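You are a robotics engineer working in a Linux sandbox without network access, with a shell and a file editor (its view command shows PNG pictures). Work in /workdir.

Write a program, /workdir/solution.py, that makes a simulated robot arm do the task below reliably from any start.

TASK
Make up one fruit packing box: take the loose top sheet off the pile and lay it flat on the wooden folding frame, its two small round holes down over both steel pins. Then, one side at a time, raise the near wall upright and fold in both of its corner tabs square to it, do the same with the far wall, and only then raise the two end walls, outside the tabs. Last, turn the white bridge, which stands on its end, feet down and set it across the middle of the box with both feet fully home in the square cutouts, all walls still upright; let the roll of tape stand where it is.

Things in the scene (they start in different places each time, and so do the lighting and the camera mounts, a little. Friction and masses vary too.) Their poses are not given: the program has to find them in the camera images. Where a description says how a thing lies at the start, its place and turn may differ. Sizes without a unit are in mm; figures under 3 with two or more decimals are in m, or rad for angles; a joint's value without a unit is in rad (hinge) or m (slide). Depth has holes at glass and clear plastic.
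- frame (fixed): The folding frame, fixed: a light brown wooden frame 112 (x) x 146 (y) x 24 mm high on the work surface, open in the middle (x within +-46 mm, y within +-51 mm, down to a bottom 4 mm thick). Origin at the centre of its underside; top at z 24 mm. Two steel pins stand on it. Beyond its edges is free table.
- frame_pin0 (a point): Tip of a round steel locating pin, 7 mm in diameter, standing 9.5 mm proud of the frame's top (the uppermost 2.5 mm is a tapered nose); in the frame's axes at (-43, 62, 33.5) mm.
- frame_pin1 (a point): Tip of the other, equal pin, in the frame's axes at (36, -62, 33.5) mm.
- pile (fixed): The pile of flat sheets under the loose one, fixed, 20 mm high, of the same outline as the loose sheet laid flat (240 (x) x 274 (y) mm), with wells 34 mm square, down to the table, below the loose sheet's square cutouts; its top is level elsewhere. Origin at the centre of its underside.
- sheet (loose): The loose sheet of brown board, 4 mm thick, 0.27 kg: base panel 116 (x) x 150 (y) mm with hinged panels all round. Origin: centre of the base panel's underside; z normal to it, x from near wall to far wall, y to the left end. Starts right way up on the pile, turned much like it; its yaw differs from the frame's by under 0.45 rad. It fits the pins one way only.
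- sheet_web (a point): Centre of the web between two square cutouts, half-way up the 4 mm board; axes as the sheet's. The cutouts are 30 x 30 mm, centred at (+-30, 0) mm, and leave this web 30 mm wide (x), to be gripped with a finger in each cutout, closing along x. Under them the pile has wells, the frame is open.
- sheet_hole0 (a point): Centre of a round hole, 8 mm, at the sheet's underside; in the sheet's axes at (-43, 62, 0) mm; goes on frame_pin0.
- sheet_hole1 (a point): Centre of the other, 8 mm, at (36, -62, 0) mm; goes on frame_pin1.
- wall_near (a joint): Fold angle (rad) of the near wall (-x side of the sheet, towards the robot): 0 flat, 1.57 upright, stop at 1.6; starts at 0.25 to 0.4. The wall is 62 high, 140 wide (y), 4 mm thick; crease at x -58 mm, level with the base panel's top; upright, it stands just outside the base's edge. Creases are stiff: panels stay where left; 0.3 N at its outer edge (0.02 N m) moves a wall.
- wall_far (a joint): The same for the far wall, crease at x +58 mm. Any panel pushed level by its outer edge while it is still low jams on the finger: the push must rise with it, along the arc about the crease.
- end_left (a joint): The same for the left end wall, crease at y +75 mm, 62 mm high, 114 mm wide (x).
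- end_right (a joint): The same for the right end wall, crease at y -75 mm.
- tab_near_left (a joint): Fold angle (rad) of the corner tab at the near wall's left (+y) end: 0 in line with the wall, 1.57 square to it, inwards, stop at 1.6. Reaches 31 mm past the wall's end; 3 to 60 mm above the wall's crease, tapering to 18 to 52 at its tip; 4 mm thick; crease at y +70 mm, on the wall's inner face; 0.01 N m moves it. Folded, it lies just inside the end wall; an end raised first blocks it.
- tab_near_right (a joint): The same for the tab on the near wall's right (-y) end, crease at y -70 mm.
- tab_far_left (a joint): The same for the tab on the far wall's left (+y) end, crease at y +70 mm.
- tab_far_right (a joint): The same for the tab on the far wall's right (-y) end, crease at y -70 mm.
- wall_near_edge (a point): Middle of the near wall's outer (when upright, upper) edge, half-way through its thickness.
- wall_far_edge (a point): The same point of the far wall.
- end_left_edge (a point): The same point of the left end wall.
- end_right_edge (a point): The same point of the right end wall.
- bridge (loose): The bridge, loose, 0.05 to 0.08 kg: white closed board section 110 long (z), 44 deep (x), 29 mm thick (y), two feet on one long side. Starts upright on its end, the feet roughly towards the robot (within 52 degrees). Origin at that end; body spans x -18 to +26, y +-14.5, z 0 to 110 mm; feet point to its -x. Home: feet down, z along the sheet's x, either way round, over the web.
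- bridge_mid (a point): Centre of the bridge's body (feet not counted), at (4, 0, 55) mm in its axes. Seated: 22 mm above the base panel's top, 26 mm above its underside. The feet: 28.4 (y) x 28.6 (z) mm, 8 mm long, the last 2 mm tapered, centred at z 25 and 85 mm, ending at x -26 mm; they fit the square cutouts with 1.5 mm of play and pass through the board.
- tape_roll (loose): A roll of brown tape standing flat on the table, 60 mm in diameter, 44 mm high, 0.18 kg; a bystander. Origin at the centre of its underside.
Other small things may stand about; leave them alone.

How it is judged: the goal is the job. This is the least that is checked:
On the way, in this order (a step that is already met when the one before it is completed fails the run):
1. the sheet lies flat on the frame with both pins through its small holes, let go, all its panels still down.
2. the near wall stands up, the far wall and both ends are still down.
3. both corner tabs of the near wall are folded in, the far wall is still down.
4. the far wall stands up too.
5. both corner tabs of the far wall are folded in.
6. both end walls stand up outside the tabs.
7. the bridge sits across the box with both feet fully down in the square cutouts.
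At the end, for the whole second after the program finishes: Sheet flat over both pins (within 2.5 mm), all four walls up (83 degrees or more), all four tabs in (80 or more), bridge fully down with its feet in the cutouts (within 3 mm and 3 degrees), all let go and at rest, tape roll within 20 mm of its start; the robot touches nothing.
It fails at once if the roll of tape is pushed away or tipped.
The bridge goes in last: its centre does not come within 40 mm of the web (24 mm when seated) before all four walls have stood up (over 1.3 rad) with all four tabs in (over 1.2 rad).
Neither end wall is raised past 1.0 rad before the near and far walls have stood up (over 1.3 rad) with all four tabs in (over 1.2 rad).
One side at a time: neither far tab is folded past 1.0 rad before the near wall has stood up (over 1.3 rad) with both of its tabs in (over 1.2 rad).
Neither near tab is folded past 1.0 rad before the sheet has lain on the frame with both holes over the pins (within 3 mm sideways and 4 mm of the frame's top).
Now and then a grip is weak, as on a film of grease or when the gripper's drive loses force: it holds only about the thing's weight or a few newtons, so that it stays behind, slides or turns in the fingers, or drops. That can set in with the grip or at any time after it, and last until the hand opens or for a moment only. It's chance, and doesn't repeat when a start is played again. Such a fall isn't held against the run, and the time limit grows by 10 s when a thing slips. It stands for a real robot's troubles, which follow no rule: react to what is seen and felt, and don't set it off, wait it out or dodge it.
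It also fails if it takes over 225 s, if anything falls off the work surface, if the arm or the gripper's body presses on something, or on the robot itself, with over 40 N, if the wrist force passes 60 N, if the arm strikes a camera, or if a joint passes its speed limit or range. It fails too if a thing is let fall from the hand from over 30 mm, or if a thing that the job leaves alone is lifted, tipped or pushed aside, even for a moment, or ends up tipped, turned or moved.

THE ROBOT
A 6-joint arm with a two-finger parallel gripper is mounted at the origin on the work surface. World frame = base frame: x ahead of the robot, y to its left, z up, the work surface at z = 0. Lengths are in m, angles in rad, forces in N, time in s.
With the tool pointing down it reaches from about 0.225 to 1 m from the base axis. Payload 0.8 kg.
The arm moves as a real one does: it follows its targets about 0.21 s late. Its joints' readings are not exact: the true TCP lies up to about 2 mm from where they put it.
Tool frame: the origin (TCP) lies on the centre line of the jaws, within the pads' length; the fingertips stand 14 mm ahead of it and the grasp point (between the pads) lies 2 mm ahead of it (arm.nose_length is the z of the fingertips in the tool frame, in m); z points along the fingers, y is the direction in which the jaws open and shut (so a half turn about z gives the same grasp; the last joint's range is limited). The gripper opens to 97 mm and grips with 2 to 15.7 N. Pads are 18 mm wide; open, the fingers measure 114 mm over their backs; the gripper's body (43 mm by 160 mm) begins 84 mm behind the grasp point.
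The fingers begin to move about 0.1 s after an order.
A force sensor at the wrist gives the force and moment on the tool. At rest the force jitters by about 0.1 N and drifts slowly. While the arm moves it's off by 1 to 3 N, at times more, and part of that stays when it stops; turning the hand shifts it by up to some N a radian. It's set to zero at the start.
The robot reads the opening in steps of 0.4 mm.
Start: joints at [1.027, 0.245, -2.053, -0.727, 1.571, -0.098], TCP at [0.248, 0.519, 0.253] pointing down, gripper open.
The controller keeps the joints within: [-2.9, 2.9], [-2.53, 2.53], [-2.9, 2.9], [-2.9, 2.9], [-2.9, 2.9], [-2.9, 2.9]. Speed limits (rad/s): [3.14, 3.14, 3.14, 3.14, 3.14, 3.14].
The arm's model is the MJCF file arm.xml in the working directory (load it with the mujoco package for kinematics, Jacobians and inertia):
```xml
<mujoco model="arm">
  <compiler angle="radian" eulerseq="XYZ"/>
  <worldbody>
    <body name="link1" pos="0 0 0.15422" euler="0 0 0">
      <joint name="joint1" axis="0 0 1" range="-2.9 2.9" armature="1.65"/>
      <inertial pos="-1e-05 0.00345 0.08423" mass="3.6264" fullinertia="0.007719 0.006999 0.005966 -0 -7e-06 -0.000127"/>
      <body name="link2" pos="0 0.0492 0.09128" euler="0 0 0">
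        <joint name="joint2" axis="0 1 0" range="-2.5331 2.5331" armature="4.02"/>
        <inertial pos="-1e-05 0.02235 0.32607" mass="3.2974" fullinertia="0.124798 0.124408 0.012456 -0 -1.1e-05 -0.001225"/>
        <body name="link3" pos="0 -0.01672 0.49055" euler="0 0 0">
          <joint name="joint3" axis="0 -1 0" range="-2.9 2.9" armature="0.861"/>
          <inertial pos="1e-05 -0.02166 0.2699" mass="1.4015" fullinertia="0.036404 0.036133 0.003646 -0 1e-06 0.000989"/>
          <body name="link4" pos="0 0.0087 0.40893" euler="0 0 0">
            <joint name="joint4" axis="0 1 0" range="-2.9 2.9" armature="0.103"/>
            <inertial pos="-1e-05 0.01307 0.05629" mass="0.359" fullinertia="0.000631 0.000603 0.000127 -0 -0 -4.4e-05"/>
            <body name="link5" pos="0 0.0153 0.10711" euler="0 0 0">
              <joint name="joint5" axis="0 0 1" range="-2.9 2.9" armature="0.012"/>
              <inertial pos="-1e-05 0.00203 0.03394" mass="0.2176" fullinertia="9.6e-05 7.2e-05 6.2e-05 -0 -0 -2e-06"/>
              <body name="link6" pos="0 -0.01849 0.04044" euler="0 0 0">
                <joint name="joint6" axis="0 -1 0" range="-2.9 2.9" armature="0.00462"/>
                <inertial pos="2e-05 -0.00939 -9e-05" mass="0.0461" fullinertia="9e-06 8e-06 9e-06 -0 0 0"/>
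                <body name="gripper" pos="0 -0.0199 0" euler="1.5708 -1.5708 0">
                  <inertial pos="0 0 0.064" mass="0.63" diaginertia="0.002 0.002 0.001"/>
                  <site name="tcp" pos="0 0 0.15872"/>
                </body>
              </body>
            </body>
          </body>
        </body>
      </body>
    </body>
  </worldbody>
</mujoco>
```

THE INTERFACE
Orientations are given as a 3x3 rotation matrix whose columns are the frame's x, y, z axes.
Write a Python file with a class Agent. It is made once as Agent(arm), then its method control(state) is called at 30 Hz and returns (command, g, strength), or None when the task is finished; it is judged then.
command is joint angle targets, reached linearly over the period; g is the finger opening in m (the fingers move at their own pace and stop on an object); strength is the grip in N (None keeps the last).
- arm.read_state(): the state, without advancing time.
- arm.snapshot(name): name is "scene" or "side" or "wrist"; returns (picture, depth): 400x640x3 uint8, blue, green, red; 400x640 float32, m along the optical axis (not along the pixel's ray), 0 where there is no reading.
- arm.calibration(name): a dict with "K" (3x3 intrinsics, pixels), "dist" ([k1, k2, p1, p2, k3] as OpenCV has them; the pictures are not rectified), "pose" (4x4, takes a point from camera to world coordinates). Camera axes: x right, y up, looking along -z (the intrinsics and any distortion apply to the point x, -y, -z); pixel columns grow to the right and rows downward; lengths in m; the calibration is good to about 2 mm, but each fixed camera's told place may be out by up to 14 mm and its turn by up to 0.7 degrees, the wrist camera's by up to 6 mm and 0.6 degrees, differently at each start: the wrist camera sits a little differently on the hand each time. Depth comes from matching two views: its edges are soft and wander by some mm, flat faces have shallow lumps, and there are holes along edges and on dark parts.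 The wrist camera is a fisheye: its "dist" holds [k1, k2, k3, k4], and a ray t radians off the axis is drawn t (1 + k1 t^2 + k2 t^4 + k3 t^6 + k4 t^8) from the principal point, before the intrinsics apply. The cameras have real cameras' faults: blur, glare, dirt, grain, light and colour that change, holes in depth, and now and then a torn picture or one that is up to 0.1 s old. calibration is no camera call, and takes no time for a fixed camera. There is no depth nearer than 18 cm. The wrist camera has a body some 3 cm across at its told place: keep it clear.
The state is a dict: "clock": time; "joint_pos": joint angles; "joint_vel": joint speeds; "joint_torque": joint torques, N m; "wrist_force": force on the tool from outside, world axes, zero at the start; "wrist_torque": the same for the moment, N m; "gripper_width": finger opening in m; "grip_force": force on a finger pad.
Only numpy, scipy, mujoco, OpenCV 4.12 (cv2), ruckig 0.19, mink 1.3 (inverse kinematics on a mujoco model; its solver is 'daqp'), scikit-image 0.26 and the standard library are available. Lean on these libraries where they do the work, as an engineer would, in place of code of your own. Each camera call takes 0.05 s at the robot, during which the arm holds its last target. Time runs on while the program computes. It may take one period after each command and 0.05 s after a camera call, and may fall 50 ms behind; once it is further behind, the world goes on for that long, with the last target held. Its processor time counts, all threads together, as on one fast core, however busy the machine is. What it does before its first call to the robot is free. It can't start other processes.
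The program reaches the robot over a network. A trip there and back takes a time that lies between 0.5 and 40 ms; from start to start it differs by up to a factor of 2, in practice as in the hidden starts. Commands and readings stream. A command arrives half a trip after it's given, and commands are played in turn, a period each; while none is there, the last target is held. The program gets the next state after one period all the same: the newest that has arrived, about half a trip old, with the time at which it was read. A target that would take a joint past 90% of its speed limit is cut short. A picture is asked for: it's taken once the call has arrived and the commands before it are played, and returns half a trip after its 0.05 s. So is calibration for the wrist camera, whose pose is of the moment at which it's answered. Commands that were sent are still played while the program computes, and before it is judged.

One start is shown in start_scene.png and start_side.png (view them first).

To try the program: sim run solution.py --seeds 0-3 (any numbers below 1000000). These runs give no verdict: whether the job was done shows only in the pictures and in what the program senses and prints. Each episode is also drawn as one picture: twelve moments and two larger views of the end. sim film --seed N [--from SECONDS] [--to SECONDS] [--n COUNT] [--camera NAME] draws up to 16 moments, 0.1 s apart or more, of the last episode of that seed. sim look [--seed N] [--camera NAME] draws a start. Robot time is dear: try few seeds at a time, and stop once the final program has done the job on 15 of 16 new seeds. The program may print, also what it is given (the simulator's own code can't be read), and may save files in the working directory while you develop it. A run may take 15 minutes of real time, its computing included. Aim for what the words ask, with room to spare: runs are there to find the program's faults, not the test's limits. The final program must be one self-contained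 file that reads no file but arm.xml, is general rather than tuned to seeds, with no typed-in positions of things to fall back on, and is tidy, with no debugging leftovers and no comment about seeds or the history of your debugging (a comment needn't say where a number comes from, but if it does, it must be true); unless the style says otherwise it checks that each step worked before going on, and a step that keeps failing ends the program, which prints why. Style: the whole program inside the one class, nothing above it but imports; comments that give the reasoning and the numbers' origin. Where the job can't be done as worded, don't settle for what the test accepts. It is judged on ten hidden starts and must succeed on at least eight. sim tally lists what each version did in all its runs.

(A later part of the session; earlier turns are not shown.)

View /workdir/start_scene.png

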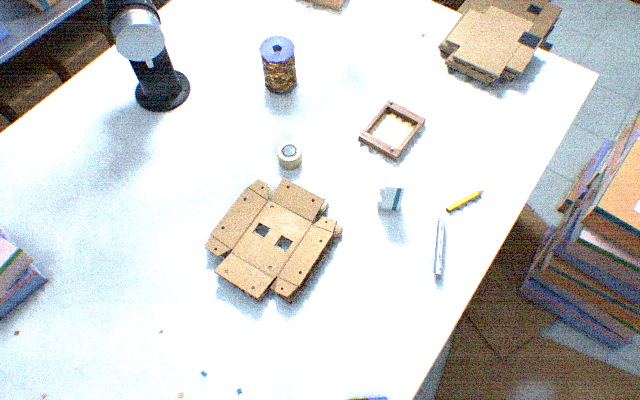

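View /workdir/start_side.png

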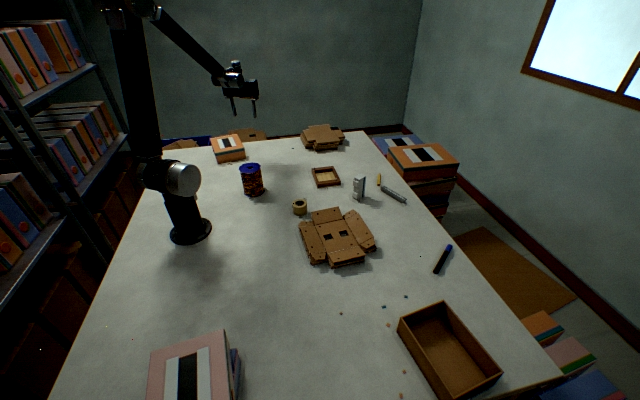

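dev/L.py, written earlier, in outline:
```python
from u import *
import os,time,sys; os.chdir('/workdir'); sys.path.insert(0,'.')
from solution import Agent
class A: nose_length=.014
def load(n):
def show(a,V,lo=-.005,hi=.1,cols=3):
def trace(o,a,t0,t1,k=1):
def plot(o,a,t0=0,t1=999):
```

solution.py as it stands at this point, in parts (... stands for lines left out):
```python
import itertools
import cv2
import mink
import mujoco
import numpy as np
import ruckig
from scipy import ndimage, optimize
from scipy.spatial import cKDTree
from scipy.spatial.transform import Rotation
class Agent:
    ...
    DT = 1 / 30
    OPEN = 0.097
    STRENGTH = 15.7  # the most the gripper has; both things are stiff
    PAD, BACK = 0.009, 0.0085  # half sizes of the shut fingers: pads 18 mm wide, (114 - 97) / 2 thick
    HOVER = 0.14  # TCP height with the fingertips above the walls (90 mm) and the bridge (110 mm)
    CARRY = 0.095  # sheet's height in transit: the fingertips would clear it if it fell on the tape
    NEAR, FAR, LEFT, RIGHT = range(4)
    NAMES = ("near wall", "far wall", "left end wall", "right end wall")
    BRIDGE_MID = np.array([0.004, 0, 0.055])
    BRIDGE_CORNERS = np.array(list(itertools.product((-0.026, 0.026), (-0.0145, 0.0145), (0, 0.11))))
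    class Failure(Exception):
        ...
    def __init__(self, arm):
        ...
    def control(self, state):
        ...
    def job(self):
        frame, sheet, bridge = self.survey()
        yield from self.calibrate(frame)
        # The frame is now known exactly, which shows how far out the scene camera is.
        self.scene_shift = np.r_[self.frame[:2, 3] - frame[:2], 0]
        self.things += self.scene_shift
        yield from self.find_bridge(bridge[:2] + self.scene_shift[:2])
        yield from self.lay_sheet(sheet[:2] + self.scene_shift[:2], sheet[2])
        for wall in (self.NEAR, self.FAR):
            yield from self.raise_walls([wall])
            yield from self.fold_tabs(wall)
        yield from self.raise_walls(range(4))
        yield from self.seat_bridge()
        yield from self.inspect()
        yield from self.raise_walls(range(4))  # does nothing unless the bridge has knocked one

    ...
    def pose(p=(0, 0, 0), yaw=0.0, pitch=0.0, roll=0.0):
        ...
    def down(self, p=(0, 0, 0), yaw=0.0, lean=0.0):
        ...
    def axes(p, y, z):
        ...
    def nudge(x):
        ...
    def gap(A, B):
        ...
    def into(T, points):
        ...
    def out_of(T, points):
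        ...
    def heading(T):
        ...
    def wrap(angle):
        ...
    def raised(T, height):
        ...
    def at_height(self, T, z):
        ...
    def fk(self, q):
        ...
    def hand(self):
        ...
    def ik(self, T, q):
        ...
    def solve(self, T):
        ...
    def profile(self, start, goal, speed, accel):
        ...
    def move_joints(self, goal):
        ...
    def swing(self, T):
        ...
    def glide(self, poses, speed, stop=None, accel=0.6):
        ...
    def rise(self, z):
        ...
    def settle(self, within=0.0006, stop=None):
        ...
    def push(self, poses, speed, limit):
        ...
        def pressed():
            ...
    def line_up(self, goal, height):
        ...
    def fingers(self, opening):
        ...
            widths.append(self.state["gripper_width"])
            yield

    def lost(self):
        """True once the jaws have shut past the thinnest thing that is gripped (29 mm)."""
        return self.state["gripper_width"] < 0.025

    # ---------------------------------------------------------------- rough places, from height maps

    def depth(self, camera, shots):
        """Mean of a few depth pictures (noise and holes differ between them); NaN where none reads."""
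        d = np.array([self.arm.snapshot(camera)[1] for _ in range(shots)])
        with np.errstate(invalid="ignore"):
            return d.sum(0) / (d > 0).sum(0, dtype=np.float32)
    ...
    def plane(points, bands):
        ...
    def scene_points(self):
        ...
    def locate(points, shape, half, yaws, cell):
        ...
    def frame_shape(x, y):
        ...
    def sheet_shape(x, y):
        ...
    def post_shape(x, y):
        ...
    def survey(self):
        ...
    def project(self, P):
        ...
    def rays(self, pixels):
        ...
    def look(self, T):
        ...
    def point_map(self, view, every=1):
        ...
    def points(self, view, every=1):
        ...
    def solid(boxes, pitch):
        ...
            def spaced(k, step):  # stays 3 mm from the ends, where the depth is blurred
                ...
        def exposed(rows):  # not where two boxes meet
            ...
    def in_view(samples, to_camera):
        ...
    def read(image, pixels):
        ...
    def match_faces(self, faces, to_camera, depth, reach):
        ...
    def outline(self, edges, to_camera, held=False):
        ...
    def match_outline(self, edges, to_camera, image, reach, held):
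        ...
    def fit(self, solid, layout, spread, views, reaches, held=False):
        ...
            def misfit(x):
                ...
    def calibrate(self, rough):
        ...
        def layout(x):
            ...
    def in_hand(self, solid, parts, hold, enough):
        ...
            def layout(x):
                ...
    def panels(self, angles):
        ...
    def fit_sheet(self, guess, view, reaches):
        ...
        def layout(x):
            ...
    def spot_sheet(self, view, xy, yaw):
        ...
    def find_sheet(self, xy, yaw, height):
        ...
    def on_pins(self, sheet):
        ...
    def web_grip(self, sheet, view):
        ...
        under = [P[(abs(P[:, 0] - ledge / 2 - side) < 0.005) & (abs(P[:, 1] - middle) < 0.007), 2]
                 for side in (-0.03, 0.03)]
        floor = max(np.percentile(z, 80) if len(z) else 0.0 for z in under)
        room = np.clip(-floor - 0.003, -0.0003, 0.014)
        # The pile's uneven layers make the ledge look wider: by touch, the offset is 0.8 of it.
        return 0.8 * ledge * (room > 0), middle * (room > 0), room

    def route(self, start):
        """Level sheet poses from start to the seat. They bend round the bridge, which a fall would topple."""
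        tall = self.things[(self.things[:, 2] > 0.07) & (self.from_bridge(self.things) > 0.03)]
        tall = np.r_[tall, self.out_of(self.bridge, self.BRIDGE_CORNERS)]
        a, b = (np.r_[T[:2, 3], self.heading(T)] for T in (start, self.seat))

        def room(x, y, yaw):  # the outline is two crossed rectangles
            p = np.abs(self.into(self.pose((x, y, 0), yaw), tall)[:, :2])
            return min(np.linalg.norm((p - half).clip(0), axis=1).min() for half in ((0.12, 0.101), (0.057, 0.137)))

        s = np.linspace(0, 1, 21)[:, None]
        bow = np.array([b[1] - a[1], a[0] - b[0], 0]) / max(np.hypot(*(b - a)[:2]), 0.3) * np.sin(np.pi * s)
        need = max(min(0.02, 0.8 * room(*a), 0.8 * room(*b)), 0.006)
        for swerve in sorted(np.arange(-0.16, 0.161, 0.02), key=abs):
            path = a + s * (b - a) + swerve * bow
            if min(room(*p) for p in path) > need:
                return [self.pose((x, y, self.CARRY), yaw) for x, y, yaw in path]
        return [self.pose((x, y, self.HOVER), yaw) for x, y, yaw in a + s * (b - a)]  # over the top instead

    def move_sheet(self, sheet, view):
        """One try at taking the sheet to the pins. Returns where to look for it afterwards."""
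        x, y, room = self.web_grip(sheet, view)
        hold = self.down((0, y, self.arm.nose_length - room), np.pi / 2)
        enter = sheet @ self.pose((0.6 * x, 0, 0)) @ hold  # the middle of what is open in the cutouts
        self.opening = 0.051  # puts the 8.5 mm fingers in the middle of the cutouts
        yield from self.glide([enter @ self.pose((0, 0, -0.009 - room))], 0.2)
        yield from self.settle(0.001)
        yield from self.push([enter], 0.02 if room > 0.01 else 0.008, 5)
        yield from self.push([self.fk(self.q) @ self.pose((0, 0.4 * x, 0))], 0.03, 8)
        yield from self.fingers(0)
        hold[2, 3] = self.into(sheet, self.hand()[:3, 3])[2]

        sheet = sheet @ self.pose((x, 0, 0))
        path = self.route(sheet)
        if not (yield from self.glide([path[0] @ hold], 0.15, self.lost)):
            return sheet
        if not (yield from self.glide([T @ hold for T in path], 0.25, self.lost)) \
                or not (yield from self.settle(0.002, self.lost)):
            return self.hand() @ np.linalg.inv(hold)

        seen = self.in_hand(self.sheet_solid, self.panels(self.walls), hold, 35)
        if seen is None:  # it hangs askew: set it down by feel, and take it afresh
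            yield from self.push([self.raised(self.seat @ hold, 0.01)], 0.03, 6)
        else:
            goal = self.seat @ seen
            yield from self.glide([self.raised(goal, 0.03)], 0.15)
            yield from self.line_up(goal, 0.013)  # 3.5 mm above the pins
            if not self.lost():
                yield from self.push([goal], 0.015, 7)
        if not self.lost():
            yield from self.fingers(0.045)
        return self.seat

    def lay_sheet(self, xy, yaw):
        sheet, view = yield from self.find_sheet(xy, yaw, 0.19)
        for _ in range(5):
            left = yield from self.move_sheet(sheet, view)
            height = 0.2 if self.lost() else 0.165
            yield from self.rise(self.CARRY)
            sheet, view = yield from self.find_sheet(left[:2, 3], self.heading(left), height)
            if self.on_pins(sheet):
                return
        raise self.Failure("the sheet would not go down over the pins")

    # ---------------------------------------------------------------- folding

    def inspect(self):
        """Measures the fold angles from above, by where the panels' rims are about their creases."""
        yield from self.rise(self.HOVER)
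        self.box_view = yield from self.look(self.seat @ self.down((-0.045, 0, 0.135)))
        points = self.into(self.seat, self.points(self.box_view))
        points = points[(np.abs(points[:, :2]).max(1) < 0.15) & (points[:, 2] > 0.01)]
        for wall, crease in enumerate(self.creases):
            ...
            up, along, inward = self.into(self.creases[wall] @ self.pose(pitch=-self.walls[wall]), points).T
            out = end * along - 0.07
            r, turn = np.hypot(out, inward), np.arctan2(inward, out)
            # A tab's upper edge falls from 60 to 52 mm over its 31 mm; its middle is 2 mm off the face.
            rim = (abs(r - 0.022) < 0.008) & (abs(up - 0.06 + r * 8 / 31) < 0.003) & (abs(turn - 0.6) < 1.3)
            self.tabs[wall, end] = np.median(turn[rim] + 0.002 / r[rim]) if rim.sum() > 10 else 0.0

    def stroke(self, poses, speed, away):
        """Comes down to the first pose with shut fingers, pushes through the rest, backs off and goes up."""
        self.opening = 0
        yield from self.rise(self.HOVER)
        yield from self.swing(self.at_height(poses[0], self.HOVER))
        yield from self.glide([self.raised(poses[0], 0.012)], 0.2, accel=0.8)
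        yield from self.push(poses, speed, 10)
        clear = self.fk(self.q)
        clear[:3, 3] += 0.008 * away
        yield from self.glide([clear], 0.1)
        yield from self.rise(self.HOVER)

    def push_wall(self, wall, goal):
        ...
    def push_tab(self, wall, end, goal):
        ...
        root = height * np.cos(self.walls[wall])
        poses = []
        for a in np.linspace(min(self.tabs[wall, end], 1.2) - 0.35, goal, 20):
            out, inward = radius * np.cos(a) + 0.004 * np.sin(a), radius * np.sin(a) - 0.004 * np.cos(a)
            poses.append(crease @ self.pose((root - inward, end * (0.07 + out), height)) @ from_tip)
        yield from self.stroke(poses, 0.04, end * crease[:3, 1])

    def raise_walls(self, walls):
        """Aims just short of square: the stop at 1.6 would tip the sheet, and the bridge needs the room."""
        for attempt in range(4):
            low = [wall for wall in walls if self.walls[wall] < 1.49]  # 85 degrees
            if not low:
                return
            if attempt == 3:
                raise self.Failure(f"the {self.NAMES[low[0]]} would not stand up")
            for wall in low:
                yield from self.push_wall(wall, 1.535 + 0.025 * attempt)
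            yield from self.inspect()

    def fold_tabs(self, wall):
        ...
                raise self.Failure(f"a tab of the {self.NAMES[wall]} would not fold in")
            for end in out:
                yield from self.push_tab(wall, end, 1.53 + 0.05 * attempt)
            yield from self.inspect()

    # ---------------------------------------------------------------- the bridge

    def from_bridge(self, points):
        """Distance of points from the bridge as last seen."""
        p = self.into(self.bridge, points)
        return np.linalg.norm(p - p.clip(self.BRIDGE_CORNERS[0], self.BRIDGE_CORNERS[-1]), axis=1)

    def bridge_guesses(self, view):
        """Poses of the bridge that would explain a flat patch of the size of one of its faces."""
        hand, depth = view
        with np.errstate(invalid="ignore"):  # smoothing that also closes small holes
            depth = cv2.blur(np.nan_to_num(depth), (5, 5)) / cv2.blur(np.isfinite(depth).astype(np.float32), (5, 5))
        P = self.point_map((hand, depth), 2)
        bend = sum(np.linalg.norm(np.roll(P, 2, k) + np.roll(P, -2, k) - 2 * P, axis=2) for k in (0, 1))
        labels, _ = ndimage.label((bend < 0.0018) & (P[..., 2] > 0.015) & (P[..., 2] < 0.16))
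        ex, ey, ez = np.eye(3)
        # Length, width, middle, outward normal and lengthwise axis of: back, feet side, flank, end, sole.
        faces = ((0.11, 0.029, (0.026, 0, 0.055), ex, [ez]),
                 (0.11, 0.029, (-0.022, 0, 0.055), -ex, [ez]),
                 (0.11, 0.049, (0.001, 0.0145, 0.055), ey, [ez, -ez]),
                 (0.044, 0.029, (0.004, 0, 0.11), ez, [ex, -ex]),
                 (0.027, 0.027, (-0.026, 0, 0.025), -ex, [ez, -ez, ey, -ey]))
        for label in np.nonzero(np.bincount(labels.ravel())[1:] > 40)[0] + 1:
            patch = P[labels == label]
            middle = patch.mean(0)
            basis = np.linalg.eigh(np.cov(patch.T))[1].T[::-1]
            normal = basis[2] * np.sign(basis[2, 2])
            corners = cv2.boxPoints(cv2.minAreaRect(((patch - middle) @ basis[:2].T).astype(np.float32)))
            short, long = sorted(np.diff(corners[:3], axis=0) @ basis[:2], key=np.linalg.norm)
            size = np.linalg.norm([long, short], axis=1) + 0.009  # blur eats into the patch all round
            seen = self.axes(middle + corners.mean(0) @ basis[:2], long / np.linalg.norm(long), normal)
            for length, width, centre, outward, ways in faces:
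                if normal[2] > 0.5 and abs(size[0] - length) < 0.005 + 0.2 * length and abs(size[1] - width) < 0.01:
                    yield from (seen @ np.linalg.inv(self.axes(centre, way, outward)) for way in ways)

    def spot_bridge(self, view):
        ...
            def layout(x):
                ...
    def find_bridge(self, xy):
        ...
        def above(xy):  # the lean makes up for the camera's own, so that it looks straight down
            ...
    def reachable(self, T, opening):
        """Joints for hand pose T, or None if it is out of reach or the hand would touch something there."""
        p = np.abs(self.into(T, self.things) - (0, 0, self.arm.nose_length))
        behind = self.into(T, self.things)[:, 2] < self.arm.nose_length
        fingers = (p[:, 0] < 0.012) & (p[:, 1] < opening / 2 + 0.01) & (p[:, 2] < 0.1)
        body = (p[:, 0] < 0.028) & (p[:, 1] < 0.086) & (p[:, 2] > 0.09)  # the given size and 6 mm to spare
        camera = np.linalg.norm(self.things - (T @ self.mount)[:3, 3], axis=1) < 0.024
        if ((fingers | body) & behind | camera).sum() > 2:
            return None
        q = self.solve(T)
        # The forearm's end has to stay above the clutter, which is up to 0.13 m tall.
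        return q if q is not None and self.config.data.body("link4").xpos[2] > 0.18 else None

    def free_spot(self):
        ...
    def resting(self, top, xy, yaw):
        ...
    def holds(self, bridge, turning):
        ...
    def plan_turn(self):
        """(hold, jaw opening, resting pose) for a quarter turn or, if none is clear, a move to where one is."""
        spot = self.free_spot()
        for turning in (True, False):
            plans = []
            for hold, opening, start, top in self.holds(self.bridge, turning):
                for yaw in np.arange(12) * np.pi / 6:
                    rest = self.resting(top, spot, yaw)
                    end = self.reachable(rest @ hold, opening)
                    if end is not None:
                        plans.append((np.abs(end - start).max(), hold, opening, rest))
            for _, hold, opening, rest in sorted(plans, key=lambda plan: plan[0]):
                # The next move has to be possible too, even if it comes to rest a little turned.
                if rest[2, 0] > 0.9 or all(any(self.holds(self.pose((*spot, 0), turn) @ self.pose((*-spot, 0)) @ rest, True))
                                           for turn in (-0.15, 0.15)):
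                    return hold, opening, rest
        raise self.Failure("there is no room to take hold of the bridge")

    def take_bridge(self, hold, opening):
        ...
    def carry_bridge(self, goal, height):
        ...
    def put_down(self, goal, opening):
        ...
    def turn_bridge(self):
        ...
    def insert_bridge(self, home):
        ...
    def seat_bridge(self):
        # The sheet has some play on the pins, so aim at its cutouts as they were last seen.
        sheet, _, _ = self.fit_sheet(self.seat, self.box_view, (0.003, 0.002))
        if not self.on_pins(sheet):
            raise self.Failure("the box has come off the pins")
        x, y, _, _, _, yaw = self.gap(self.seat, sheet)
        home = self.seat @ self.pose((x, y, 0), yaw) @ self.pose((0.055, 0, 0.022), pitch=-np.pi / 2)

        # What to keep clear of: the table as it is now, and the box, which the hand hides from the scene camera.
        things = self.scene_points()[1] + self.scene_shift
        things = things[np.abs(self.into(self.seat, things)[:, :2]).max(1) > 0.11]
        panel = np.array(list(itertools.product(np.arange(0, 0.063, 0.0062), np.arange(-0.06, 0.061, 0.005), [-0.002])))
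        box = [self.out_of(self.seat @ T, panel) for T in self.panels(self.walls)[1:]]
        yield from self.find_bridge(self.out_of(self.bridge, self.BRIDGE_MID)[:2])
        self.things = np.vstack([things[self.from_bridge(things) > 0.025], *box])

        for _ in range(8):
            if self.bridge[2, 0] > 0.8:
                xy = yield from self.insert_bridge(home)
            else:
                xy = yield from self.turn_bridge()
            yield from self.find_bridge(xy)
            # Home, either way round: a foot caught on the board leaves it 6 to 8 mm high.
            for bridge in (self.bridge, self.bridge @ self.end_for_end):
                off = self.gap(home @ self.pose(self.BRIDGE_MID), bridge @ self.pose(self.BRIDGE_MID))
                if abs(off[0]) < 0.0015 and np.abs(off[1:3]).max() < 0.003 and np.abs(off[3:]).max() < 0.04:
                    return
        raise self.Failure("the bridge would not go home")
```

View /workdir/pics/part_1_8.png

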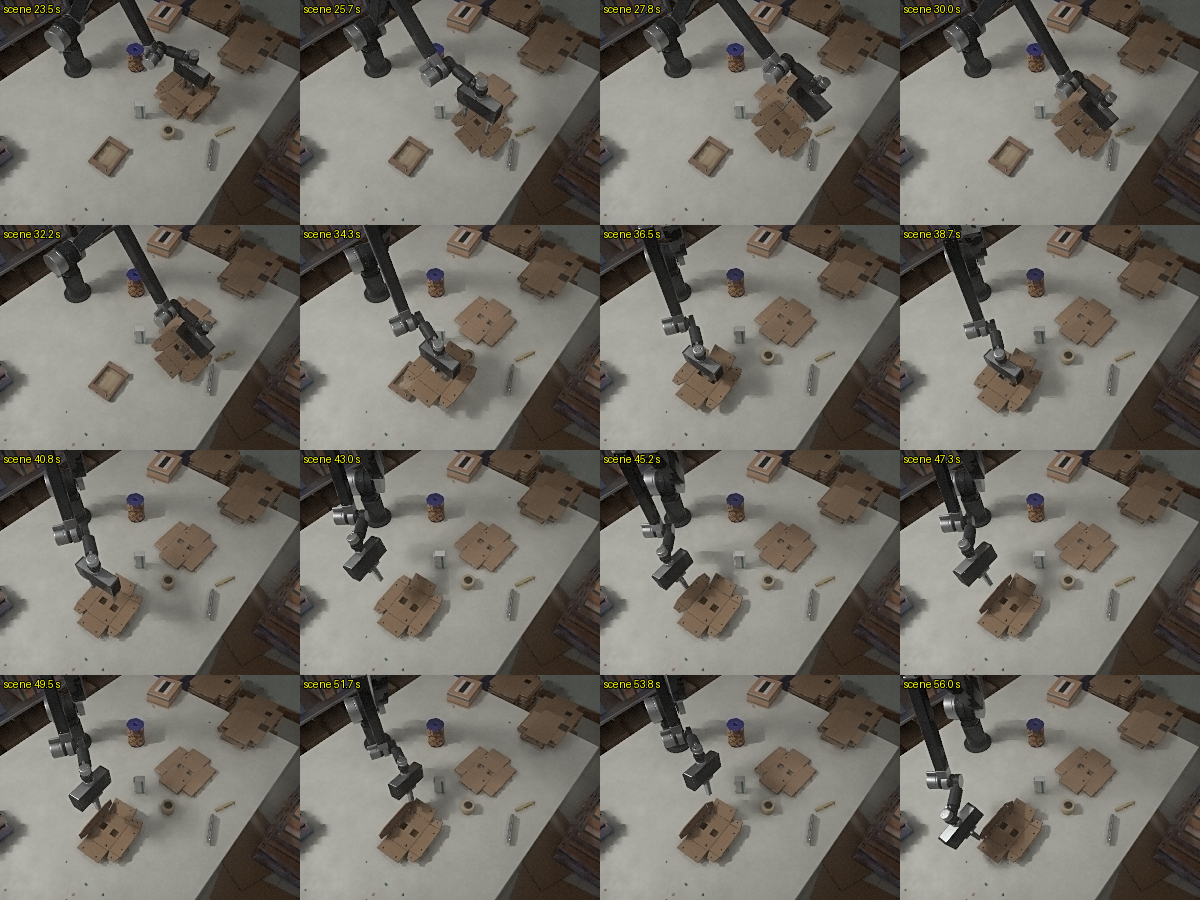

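```bash
cd /workdir; cat > dev/sv.py <<'E'

import pickle
_B=Agent
class Agent(_B):
    def job(s):
        np.set_printoptions(precision=3,suppress=True)
        f,sh,b=s.survey(); P,_=s.scene_points()
        t=s.locate(P,lambda x,y:np.where(np.hypot(x,y)<.025,.044,np.where(abs(np.hypot(x,y)-.05)<.006,0,np.nan)),.06,[0.],.005)
        F=s.pose((*f[:2],0),f[2])
        print('R',f,sh,'bridge',b[:2],s.into(F,np.r_[b[:2],0])[:2],'tape',t[:2],s.into(F,np.r_[t[:2],0])[:2])
        pickle.dump((f,sh,b,t,s.things),open(f'dev/data/s_{f[0]*1e3:.0f}_{f[1]*1e3:.0f}_{b[0]*1e3:.0f}.pkl','wb'))
        return
        yield
E
cat solution.py dev/sv.py > dev/try.py; sim run dev/try.py --seeds 100-131 | grep -E " R |rror" | cut -c6-
```

```text
 [ 0.553 -0.252 -0.2  ] [0.553 0.203 0.1  ] bridge [0.448 0.023] [-0.158  0.249] tape [0.668 0.018] [0.059 0.287]
 [0.523 0.228 0.1  ] [ 0.568 -0.172  0.1  ] bridge [0.708 0.013] [ 0.163 -0.232] tape [ 0.413 -0.017] [-0.134 -0.233]
 [ 0.478 -0.247 -0.1  ] [0.538 0.228 0.1  ] bridge [0.703 0.073] [0.192 0.341] tape [ 0.398 -0.012] [-0.103  0.226]
 [0.528 0.178 0.1  ] [ 0.478 -0.302 -0.1  ] bridge [ 0.438 -0.022] [-0.11 -0.19] tape [ 0.653 -0.007] [ 0.106 -0.197]
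 [ 0.603 -0.222 -0.1  ] [ 0.513  0.218 -0.1  ] bridge [0.473 0.038] [-0.155  0.246] tape [0.668 0.058] [0.037 0.285]
 [ 0.563 -0.202 -0.   ] [ 0.518  0.233 -0.   ] bridge [0.668 0.033] [0.105 0.235] tape [ 0.438 -0.012] [-0.125  0.19 ]
 [ 0.598  0.258 -0.   ] [ 0.508 -0.252 -0.   ] bridge [ 0.613 -0.027] [ 0.015 -0.285] tape [ 0.463 -0.012] [-0.135 -0.27 ]
 [ 0.553 -0.237  0.1  ] [0.528 0.218 0.1  ] bridge [ 0.463 -0.062] [-0.072  0.183] tape [0.653 0.018] [0.125 0.244]
 [ 0.513 -0.207 -0.1  ] [0.533 0.193 0.1  ] bridge [ 0.473 -0.002] [-0.06  0.2 ] tape [ 0.653 -0.017] [0.12  0.203]
 [ 0.518  0.233 -0.1  ] [ 0.578 -0.162  0.1  ] bridge [ 0.448 -0.002] [-0.046 -0.241] tape [0.683 0.013] [ 0.186 -0.202]
 [ 0.568  0.288 -0.   ] [ 0.583 -0.167  0.1  ] bridge [0.453 0.063] [-0.115 -0.225] tape [0.708 0.023] [ 0.14  -0.265]
 [ 0.488 -0.197 -0.   ] [0.508 0.213 0.2  ] bridge [ 0.603 -0.017] [0.115 0.18 ] tape [0.423 0.023] [-0.065  0.22 ]
 [ 0.548 -0.237 -0.2  ] [ 0.538  0.218 -0.   ] bridge [ 0.478 -0.012] [-0.113  0.207] tape [ 0.688 -0.042] [0.098 0.219]
 [ 0.508 -0.167 -0.   ] [ 0.493  0.278 -0.   ] bridge [0.698 0.093] [0.19 0.26] tape [ 0.398 -0.017] [-0.11  0.15]
 [0.493 0.243 0.1  ] [ 0.493 -0.187  0.1  ] bridge [0.613 0.043] [ 0.099 -0.211] tape [0.443 0.078] [-0.066 -0.159]
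 [0.518 0.183 0.2  ] [ 0.538 -0.297 -0.2  ] bridge [0.623 0.013] [ 0.069 -0.187] tape [0.433 0.028] [-0.114 -0.135]
 [ 0.578 -0.187  0.1  ] [0.533 0.208 0.1  ] bridge [0.673 0.028] [0.116 0.204] tape [ 0.423 -0.012] [-0.137  0.19 ]
 [ 0.483 -0.202 -0.1  ] [ 0.478  0.258 -0.   ] bridge [ 0.473 -0.022] [-0.028  0.178] tape [0.598 0.053] [0.089 0.265]
 [ 0.573  0.203 -0.1  ] [ 0.508 -0.212  0.1  ] bridge [ 0.678 -0.012] [ 0.126 -0.203] tape [0.398 0.038] [-0.158 -0.182]
 [ 0.493 -0.177 -0.1  ] [ 0.508  0.228 -0.1  ] bridge [0.638 0.023] [0.124 0.213] tape [ 0.398 -0.002] [-0.112  0.165]
 [ 0.528 -0.267  0.1  ] [ 0.493  0.168 -0.1  ] bridge [ 0.618 -0.047] [0.112 0.21 ] tape [ 0.403 -0.012] [-0.099  0.266]
 [ 0.523 -0.217 -0.   ] [ 0.488  0.223 -0.   ] bridge [ 0.688 -0.002] [0.165 0.215] tape [0.413 0.003] [-0.11  0.22]
 [ 0.558 -0.242 -0.1  ] [ 0.503  0.258 -0.   ] bridge [ 0.643 -0.017] [0.062 0.232] tape [ 0.448 -0.017] [-0.132  0.213]
 [ 0.568  0.193 -0.1  ] [ 0.498 -0.222 -0.1  ] bridge [ 0.593 -0.047] [ 0.049 -0.236] tape [ 0.428 -0.002] [-0.12  -0.208]
 [0.573 0.223 0.1  ] [ 0.583 -0.162  0.2  ] bridge [0.703 0.058] [ 0.113 -0.177] tape [ 0.403 -0.022] [-0.194 -0.227]
 [ 0.528 -0.182 -0.1  ] [0.493 0.283 0.3  ] bridge [ 0.638 -0.052] [0.096 0.14 ] tape [ 0.433 -0.027] [-0.11   0.145]
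 [ 0.533 -0.237  0.2  ] [0.573 0.208 0.1  ] bridge [0.483 0.003] [-0.001  0.245] tape [0.683 0.013] [0.197 0.215]
 [ 0.473 -0.227  0.2  ] [0.523 0.238 0.1  ] bridge [ 0.688 -0.012] [0.253 0.168] tape [0.413 0.038] [-0.006  0.272]
 [ 0.578  0.203 -0.   ] [ 0.528 -0.222  0.2  ] bridge [ 0.693 -0.042] [ 0.115 -0.245] tape [ 0.423 -0.017] [-0.155 -0.22 ]
 [0.548 0.263 0.2  ] [ 0.533 -0.287 -0.2  ] bridge [ 0.643 -0.017] [ 0.037 -0.293] tape [0.473 0.023] [-0.121 -0.22 ]
 [ 0.533  0.248 -0.   ] [ 0.533 -0.252 -0.1  ] bridge [ 0.693 -0.017] [ 0.16  -0.265] tape [0.418 0.023] [-0.115 -0.225]
 [ 0.568 -0.227 -0.1  ] [0.553 0.268 0.1  ] bridge [0.593 0.068] [-0.005  0.296] tape [0.448 0.043] [-0.146  0.257]
```

```bash
cd /workdir; python - <<'E'
s=open('solution.py').read()
def rep(a,b,n=1):
    global s
    assert s.count(a)==1,a
    s=s.replace(a,b)
def between(a,b,new):
    global s
    i=s.index(a); j=s.index(b,i); s=s[:i]+new+s[j:]
rep('''        self.things += self.scene_shift
        yield from self.find_bridge(bridge[:2] + self.scene_shift[:2])
''','''        yield from self.find_bridge(bridge[:2] + self.scene_shift[:2])
        self.things = self.without_bridge(self.things + self.scene_shift)
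''')
rep('''    # ---------------------------------------------------------------- rough places''','''    def clearance(self, T, opening, points):
        """Distance from the hand at T to the points, not counting two strays.

        The sizes are the given ones; the body and the camera get 4 mm extra.
        """
        p = self.into(T, points)
        tips, half = self.arm.nose_length, opening / 2 + self.BACK
        fingers = p - p.clip((-self.PAD, -half, -0.082), (self.PAD, half, tips))
        body = p - p.clip((-0.0255, -0.084, -0.16), (0.0255, 0.084, -0.078))
        d = np.linalg.norm([fingers, body, p - self.mount[:3, 3]], axis=2) - [[0], [0], [0.022]]
        return np.partition(d.min(0), 2)[2]

    def obstacles(self):
        """Points of the bystanders and the bridge."""
        return np.r_[self.things, self.out_of(self.bridge, self.bridge_solid[1][:, 1:4])]

    # ---------------------------------------------------------------- rough places''')
between("    def route(self, start):","    def move_sheet",'''    def route(self, start):
        """Level sheet poses from start to the seat. They bend round the bridge, which a fall would topple."""
        tall = self.obstacles()
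        tall = tall[tall[:, 2] > 0.07][::2, :2]
        a, b = (np.r_[T[:2, 3], self.heading(T)] for T in (start, self.seat))

        def room(path):  # the sheet's outline is two crossed rectangles
            dx, dy = (tall[None] - path[:, None, :2]).transpose(2, 0, 1)
            cos, sin = np.cos(path[:, 2:]), np.sin(path[:, 2:])
            x, y = abs(cos * dx + sin * dy), abs(cos * dy - sin * dx)
            return np.min([np.hypot((x - w).clip(0), (y - h).clip(0)) for w, h in ((0.12, 0.101), (0.057, 0.137))],
                          axis=(0, 2), initial=1.0)

        # Out to one side, across and back, with round corners; the narrowest such bend that is clear.
        turn = np.linspace(0, np.pi, 25)[:, None]
        onward = a + (1 - np.cos(turn)) / 2 * (b - a)
        bow = np.array([b[1] - a[1], a[0] - b[0], 0]) / max(np.hypot(*(b - a)[:2]), 0.3) * np.sin(turn).clip(0) ** 0.7
        ends = room(np.array([a, b]))
        for swerve in sorted(np.arange(-0.18, 0.181, 0.02), key=abs):
            path = onward + swerve * bow
            # 20 mm to spare, except near an end that has less.
            need = np.min([0.8 * r + 0.15 * np.hypot(*(path - end)[:, :2].T) for r, end in zip(ends, (a, b))], axis=0)
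            if (room(path) > need.clip(0, 0.02)).all():
                return [self.pose((x, y, self.CARRY), yaw) for x, y, yaw in path]
        return [self.pose((x, y, self.HOVER), yaw) for x, y, yaw in onward]  # over the top instead

''')
between("    def lay_sheet","    # ---------------------------------------------------------------- folding",'''    def lay_sheet(self, xy, yaw):
        sheet, view = yield from self.find_sheet(xy, yaw, 0.19)
        for _ in range(6):
            if self.on_pins(sheet):  # but a fall has bent a panel up
                yield from self.flatten_wall(self.walls.argmax())
            else:
                sheet = yield from self.move_sheet(sheet, view)
            height = 0.2 if self.lost() else 0.165  # a dropped sheet needs a wider view
            yield from self.rise(self.CARRY)
            sheet, view = yield from self.find_sheet(sheet[:2, 3], self.heading(sheet), height)
            if self.on_pins(sheet) and self.walls.max() < 0.44:
                return
        raise self.Failure("the sheet would not lie flat over the pins")

''')
between("    def stroke(self","    def raise_walls",'''    def stroke(self, ways, speed, away):
        """Comes down with shut fingers, pushes along one of the ways (lists of poses), backs off and goes up.

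        A way starts at its lowest and outermost pose. The first with 20 mm to spare there is
        taken, or else the one with the most.
        """
        obstacles = self.obstacles()
        obstacles = obstacles[np.linalg.norm(obstacles - ways[0][0][:3, 3], axis=1) < 0.22]
        obstacles = np.r_[obstacles, np.zeros((3, 3))]  # the robot's foot, so that there always are some
        poses = max(ways, key=lambda way: min(self.clearance(way[0], 0, obstacles), 0.02))
        self.opening = 0
        yield from self.rise(self.HOVER)
        yield from self.swing(self.at_height(poses[0], self.HOVER))
        yield from self.glide([self.raised(poses[0], 0.012)], 0.2, accel=0.8)
        yield from self.push(poses, speed, 10)
        clear = self.fk(self.q)
        clear[:3, 3] += 0.008 * away
        yield from self.glide([clear], 0.1)
        yield from self.rise(self.HOVER)

    def pusher(self, wall, lean, side_lean=0.0, side=0):
        """The hand's pose from the leading edge (or, with side, corner) of its tips, in a crease's axes."""
        T = self.pose(roll=-side * side_lean) @ self.down(lean=lean) \\
            @ self.pose((self.PAD, -side * self.BACK, -self.arm.nose_length))
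        # The same turn of the hand serves two opposite walls.
        return T @ self.pose(yaw=np.pi) if wall in (self.NEAR, self.RIGHT) else T

    def push_wall(self, wall, goal):
        """Carries the wall's outer edge round its arc on the side of the fingers.

        They lean in under the edge, and at first rise a little faster than it, so that friction
        lifts and does not jam. More lean would bring the forearm down near the clutter.
        """
        crease = self.seat @ self.creases[wall]
        a = np.linspace(self.walls[wall] - 0.08, goal, 24)
        edge_x, edge_z = 0.062 * np.cos(a) + 0.004 * np.sin(a), 0.062 * np.sin(a) - 0.004 * np.cos(a)
        overlap = np.interp(a, (0.2, 0.7, 1.2), (0.011, 0.007, 0.012))
        ways = []
        for lean, along in itertools.product((0.22, 0.14, 0.06), (0, -0.023, 0.023, -0.045, 0.045)):
            slope = np.maximum(a, np.pi / 2 - lean)  # the tip lies down the finger or, later, down the wall
            x, z = edge_x - overlap * np.cos(slope), edge_z - overlap * np.sin(slope)
            hand = self.pusher(wall, lean)
            tips = [(x[0] + 0.006, z[0]), *zip(x, z)]  # it comes down 6 mm further out
            ways.append([crease @ self.nudge((x, along, z, 0, 0, 0)) @ hand for x, z in tips])
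        yield from self.stroke(ways, 0.06, crease[:3, 0])

    def flatten_wall(self, wall):
        """Presses a wall back to where it starts, with the fingertips' outer edge 50 mm from the crease."""
        crease = self.seat @ self.creases[wall]
        hand = self.pusher(wall, 0)
        way = [crease @ self.pose((0.05 * np.cos(a) - 2 * self.PAD, 0, 0.05 * np.sin(a))) @ hand
               for a in np.linspace(self.walls[wall] + 0.2, 0.3, 12)]
        yield from self.stroke([way], 0.04, crease[:3, 2])

    def push_tab(self, wall, end, goal):
        """Takes a corner of the fingertips round the tab's crease.

        The corner leads, far out and low (24 mm up, where the tab spans 15 to 54), so that the push
        has less moment about the wall's crease than the 0.02 N m that moves the wall.
        """
        crease = self.seat @ self.creases[wall]
        a = np.linspace(min(self.tabs[wall, end], 1.2) - 0.3, goal, 20)
        root = 0.024 * np.cos(self.walls[wall])
        ways = []
        for radius, lean in ((0.025, 0.15), (0.022, 0.1), (0.018, 0.06)):
            out, inward = radius * np.cos(a) + 0.004 * np.sin(a), radius * np.sin(a) - 0.004 * np.cos(a)
            hand = self.pusher(wall, lean, lean, end)
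            ways.append([crease @ self.nudge((x, y, 0.024, 0, 0, 0)) @ hand
                         for x, y in zip(root - inward, end * (0.07 + out))])
        yield from self.stroke(ways, 0.04, end * crease[:3, 1])

''')
between("    def from_bridge","    def bridge_guesses",'''    def without_bridge(self, points):
        """The scene camera's points, less those within its error of the bridge as last seen."""
        p = self.into(self.bridge, points)
        return points[np.linalg.norm(p - p.clip(self.BRIDGE_CORNERS[0], self.BRIDGE_CORNERS[-1]), axis=1) > 0.025]

''')
rep("np.vstack([things[self.from_bridge(things) > 0.025], *box])","np.vstack([self.without_bridge(things), *box])")
between("        p = np.abs(self.into(T, self.things) -","        q = self.solve(T)\n        # The forearm",'''        if self.clearance(T, opening, self.things) < 0.002:
            return None
''')
rep("plans.append((np.abs(end - start).max(), hold, opening, rest))","""cost = np.abs(end - start).max() + max(abs(start[5]), abs(end[5]))  # little travel and twist
                        plans.append((cost, hold, opening, rest))""")
open('solution.py','w').write(s)
E
cd dev; cat > lay.py <<'E'
from L import *
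import glob
np.set_printoptions(precision=0)
o,a,V=load('554_273'); rng=np.random.default_rng(1); ez=np.eye(3)[2]
for f in sorted(glob.glob('dev/data/s_*')):
    fr,sh,b,t,th=pickle.load(open(f,'rb'))
    a.frame=a.pose((*fr[:2],0),fr[2]); a.seat=a.raised(a.frame,.024)
    a.bridge=a.pose((*(b[:2]),0),np.arctan2(b[1],b[0])+rng.uniform(-.9,.9))@a.pose((-.002,0,0)); a.things=a.without_bridge(th)
    t0=time.time(); r=a.route(a.pose((*sh[:2],.02),sh[2])); t0=time.time()-t0
    out=[]
    def stroke(ways,sp,aw):
        ob=a.obstacles(); c=[min(a.clearance(w[0],0,ob),.02) for w in ways]; k=int(np.argmax(c)); w=ways[k]
        q=a.solve(w[0]); out.append(f'{k}:{c[k]*1e3:.0f}' if k or c[k]<.02 else '.'); assert q is not None
        return; yield
    a.stroke=stroke; a.walls[:]=.25
    for w in range(4): list(a.push_wall(w,1.53))
    a.walls[:]=1.55; a.tabs={(w,e):0 for w in (0,1) for e in (-1,1)}
    for w,e in a.tabs: list(a.push_tab(w,e,1.53))
    panel=np.array([(u,v,-.002) for u in np.arange(0,.063,.0062) for v in np.arange(-.06,.061,.005)])
    th=a.things.copy(); m=np.abs(a.into(a.pose((*sh[:2],0),sh[2]),th)[:,:2]).max(1)<.14; th[m,2]=.02
    a.things=np.vstack([th]+[a.out_of(a.seat@T,panel) for T in a.panels(a.walls)[1:]])
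    t1=time.time(); h,op,rest=a.plan_turn(); t1=time.time()-t1
    print(f[11:-4].ljust(14),r[0][2,3],((r[12]-(r[0]+r[-1])/2)[:2,3]*1e3),round(t0,2),' '.join(out),'|',rest[2,0].round(1),(a.out_of(rest,a.BRIDGE_MID)-a.bridge[:3,3])[:2]*1e3,a.solve(a.bridge@h)[5].round(1),a.solve(rest@h)[5].round(1),round(t1,2))
E
OMP_NUM_THREADS=1 python lay.py; OMP_NUM_THREADS=1 python syn.py | grep -E "^   |NOT|WRONG|room|empty|rror"
```

```text
473_-227_688   0.095 [0. 0.] 0.0 . . . . . . . . | 1.0 [4. 0.] -0.1 1.8 0.04
478_-247_703   0.095 [-20.   3.] 0.0 . . . . . . . . | 1.0 [  2. -47.] -0.6 -2.0 0.06
483_-202_473   0.14 [0. 0.] 0.01 . . 13:4 . . . . . | 1.0 [163. -63.] 0.3 2.3 0.05
488_-197_603   0.14 [0. 0.] 0.01 . . 2:20 . . . . 1:20 | 1.0 [3. 3.] -0.6 1.8 0.05
493_-177_638   0.095 [-60.   2.] 0.0 . . 2:20 . . . . 1:20 | 1.0 [ 4. -1.] 0.2 1.9 0.03
493_243_613    0.14 [ 0. -0.] 0.01 . . . 10:14 . . 1:20 . | 1.0 [ 34. -20.] 0.0 1.9 0.04
508_-167_698   0.095 [0. 0.] 0.0 . . . . 2:20 . . . | 1.0 [  3. -27.] -0.5 -1.9 0.05
513_-207_473   0.095 [140.  -7.] 0.0 . . 13:7 . 1:20 . . . | 1.0 [-36. -21.] 0.0 1.8 0.03
518_183_623    0.14 [ 0. -0.] 0.01 . . . 13:11 . . 1:20 . | 1.0 [  4. -10.] -0.1 -2.1 0.03
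518_233_448    0.095 [79. 12.] 0.0 . . . . . . . . | 1.0 [-7. 27.] 0.4 2.0 0.05
523_-217_688   0.095 [0. 0.] 0.0 . . . . . . . . | 1.0 [ 24. -28.] -0.4 -2.1 0.05
523_228_708    0.095 [-20.  -2.] 0.0 . . . . . . . . | 1.0 [  4. 150.] -0.1 2.1 0.03
528_-182_638   0.14 [-0.  0.] 0.01 . . 14:20 . 2:15 . . 2:20 | 1.0 [44. -2.] 0.1 2.3 0.02
528_-267_618   0.095 [-80.  -6.] 0.0 . . 2:20 . . . . 1:20 | 1.0 [14. -8.] -0.4 -2.2 0.05
528_178_438    0.095 [119. -12.] 0.0 . . . 2:20 . 1:20 . . | 1.0 [ 24. -42.] 0.1 2.3 0.03
533_-237_483   0.095 [120. -11.] 0.0 . . . . . . . . | 1.0 [ -6. -10.] -0.0 1.9 0.03
533_248_693    0.095 [-20.  -0.] 0.0 . . . . . . . . | 1.0 [  3. -23.] 0.4 2.4 0.05
548_-237_478   0.095 [120.   3.] 0.0 . . 1:20 . 1:20 . . . | 1.0 [-16. -51.] 0.0 2.3 0.03
548_263_643    0.095 [-80.   2.] 0.0 . . . . . . . . | 1.0 [  3. -42.] 0.3 2.3 0.03
553_-237_463   0.095 [120.   7.] 0.0 . . 13:9 . 1:20 . . . | 1.0 [ 3. -2.] 0.2 2.3 0.02
553_-252_448   0.095 [80.  0.] 0.0 . . . . . . . . | 1.0 [ -6. -38.] -0.4 1.9 0.05
558_-242_643   0.095 [-99. -11.] 0.0 . . 2:20 . . . . . | 1.0 [ 24. -32.] 0.2 -2.1 0.03
563_-202_668   0.095 [-60.  -6.] 0.0 . . . . . . . . | 1.0 [4. 0.] -0.0 1.9 0.03
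568_-227_593   0.14 [0. 0.] 0.01 . . . . . . . . | 1.0 [ 22. -47.] -0.7 -2.0 0.04
568_193_593    0.14 [ 0. -0.] 0.01 . . . 3:20 . . . . | 1.0 [43. 23.] -0.6 -2.1 0.05
568_288_453    0.095 [60.  2.] 0.0 . . . 2:20 . 1:20 . . | 1.0 [-27. -38.] -0.3 -2.2 0.05
573_203_678    0.095 [-59.   9.] 0.0 . . . 1:20 . . 1:20 . | 1.0 [ 34. -10.] -0.1 1.7 0.03
573_223_703    0.095 [-80.  -2.] 0.0 . . . 1:20 . . 1:20 . | 1.0 [ 44. -41.] 0.2 1.8 0.03
578_-187_673   0.095 [-60.  -7.] 0.0 . . 2:20 . . . . 1:20 | 1.0 [  3. -22.] 0.3 1.8 0.04
578_203_693    0.095 [-60.   7.] 0.0 . . . . . . . . | 1.0 [ 53. -47.] -0.7 -2.1 0.05
598_258_613    0.095 [-138.   24.] 0.0 . . . . . . . . | 1.0 [ 4. -0.] -0.1 1.7 0.03
603_-222_473   0.095 [137.  28.] 0.0 . . . . . . . . | 1.0 [-27. -42.] 0.4 1.9 0.05
box [-0. -1. -0.] [ 0.   0.   0.   0.   0.2 -2.6] 0.07 ['there is no room to take hold of the bridge'] 0.05
empty None
empty None
empty None
```

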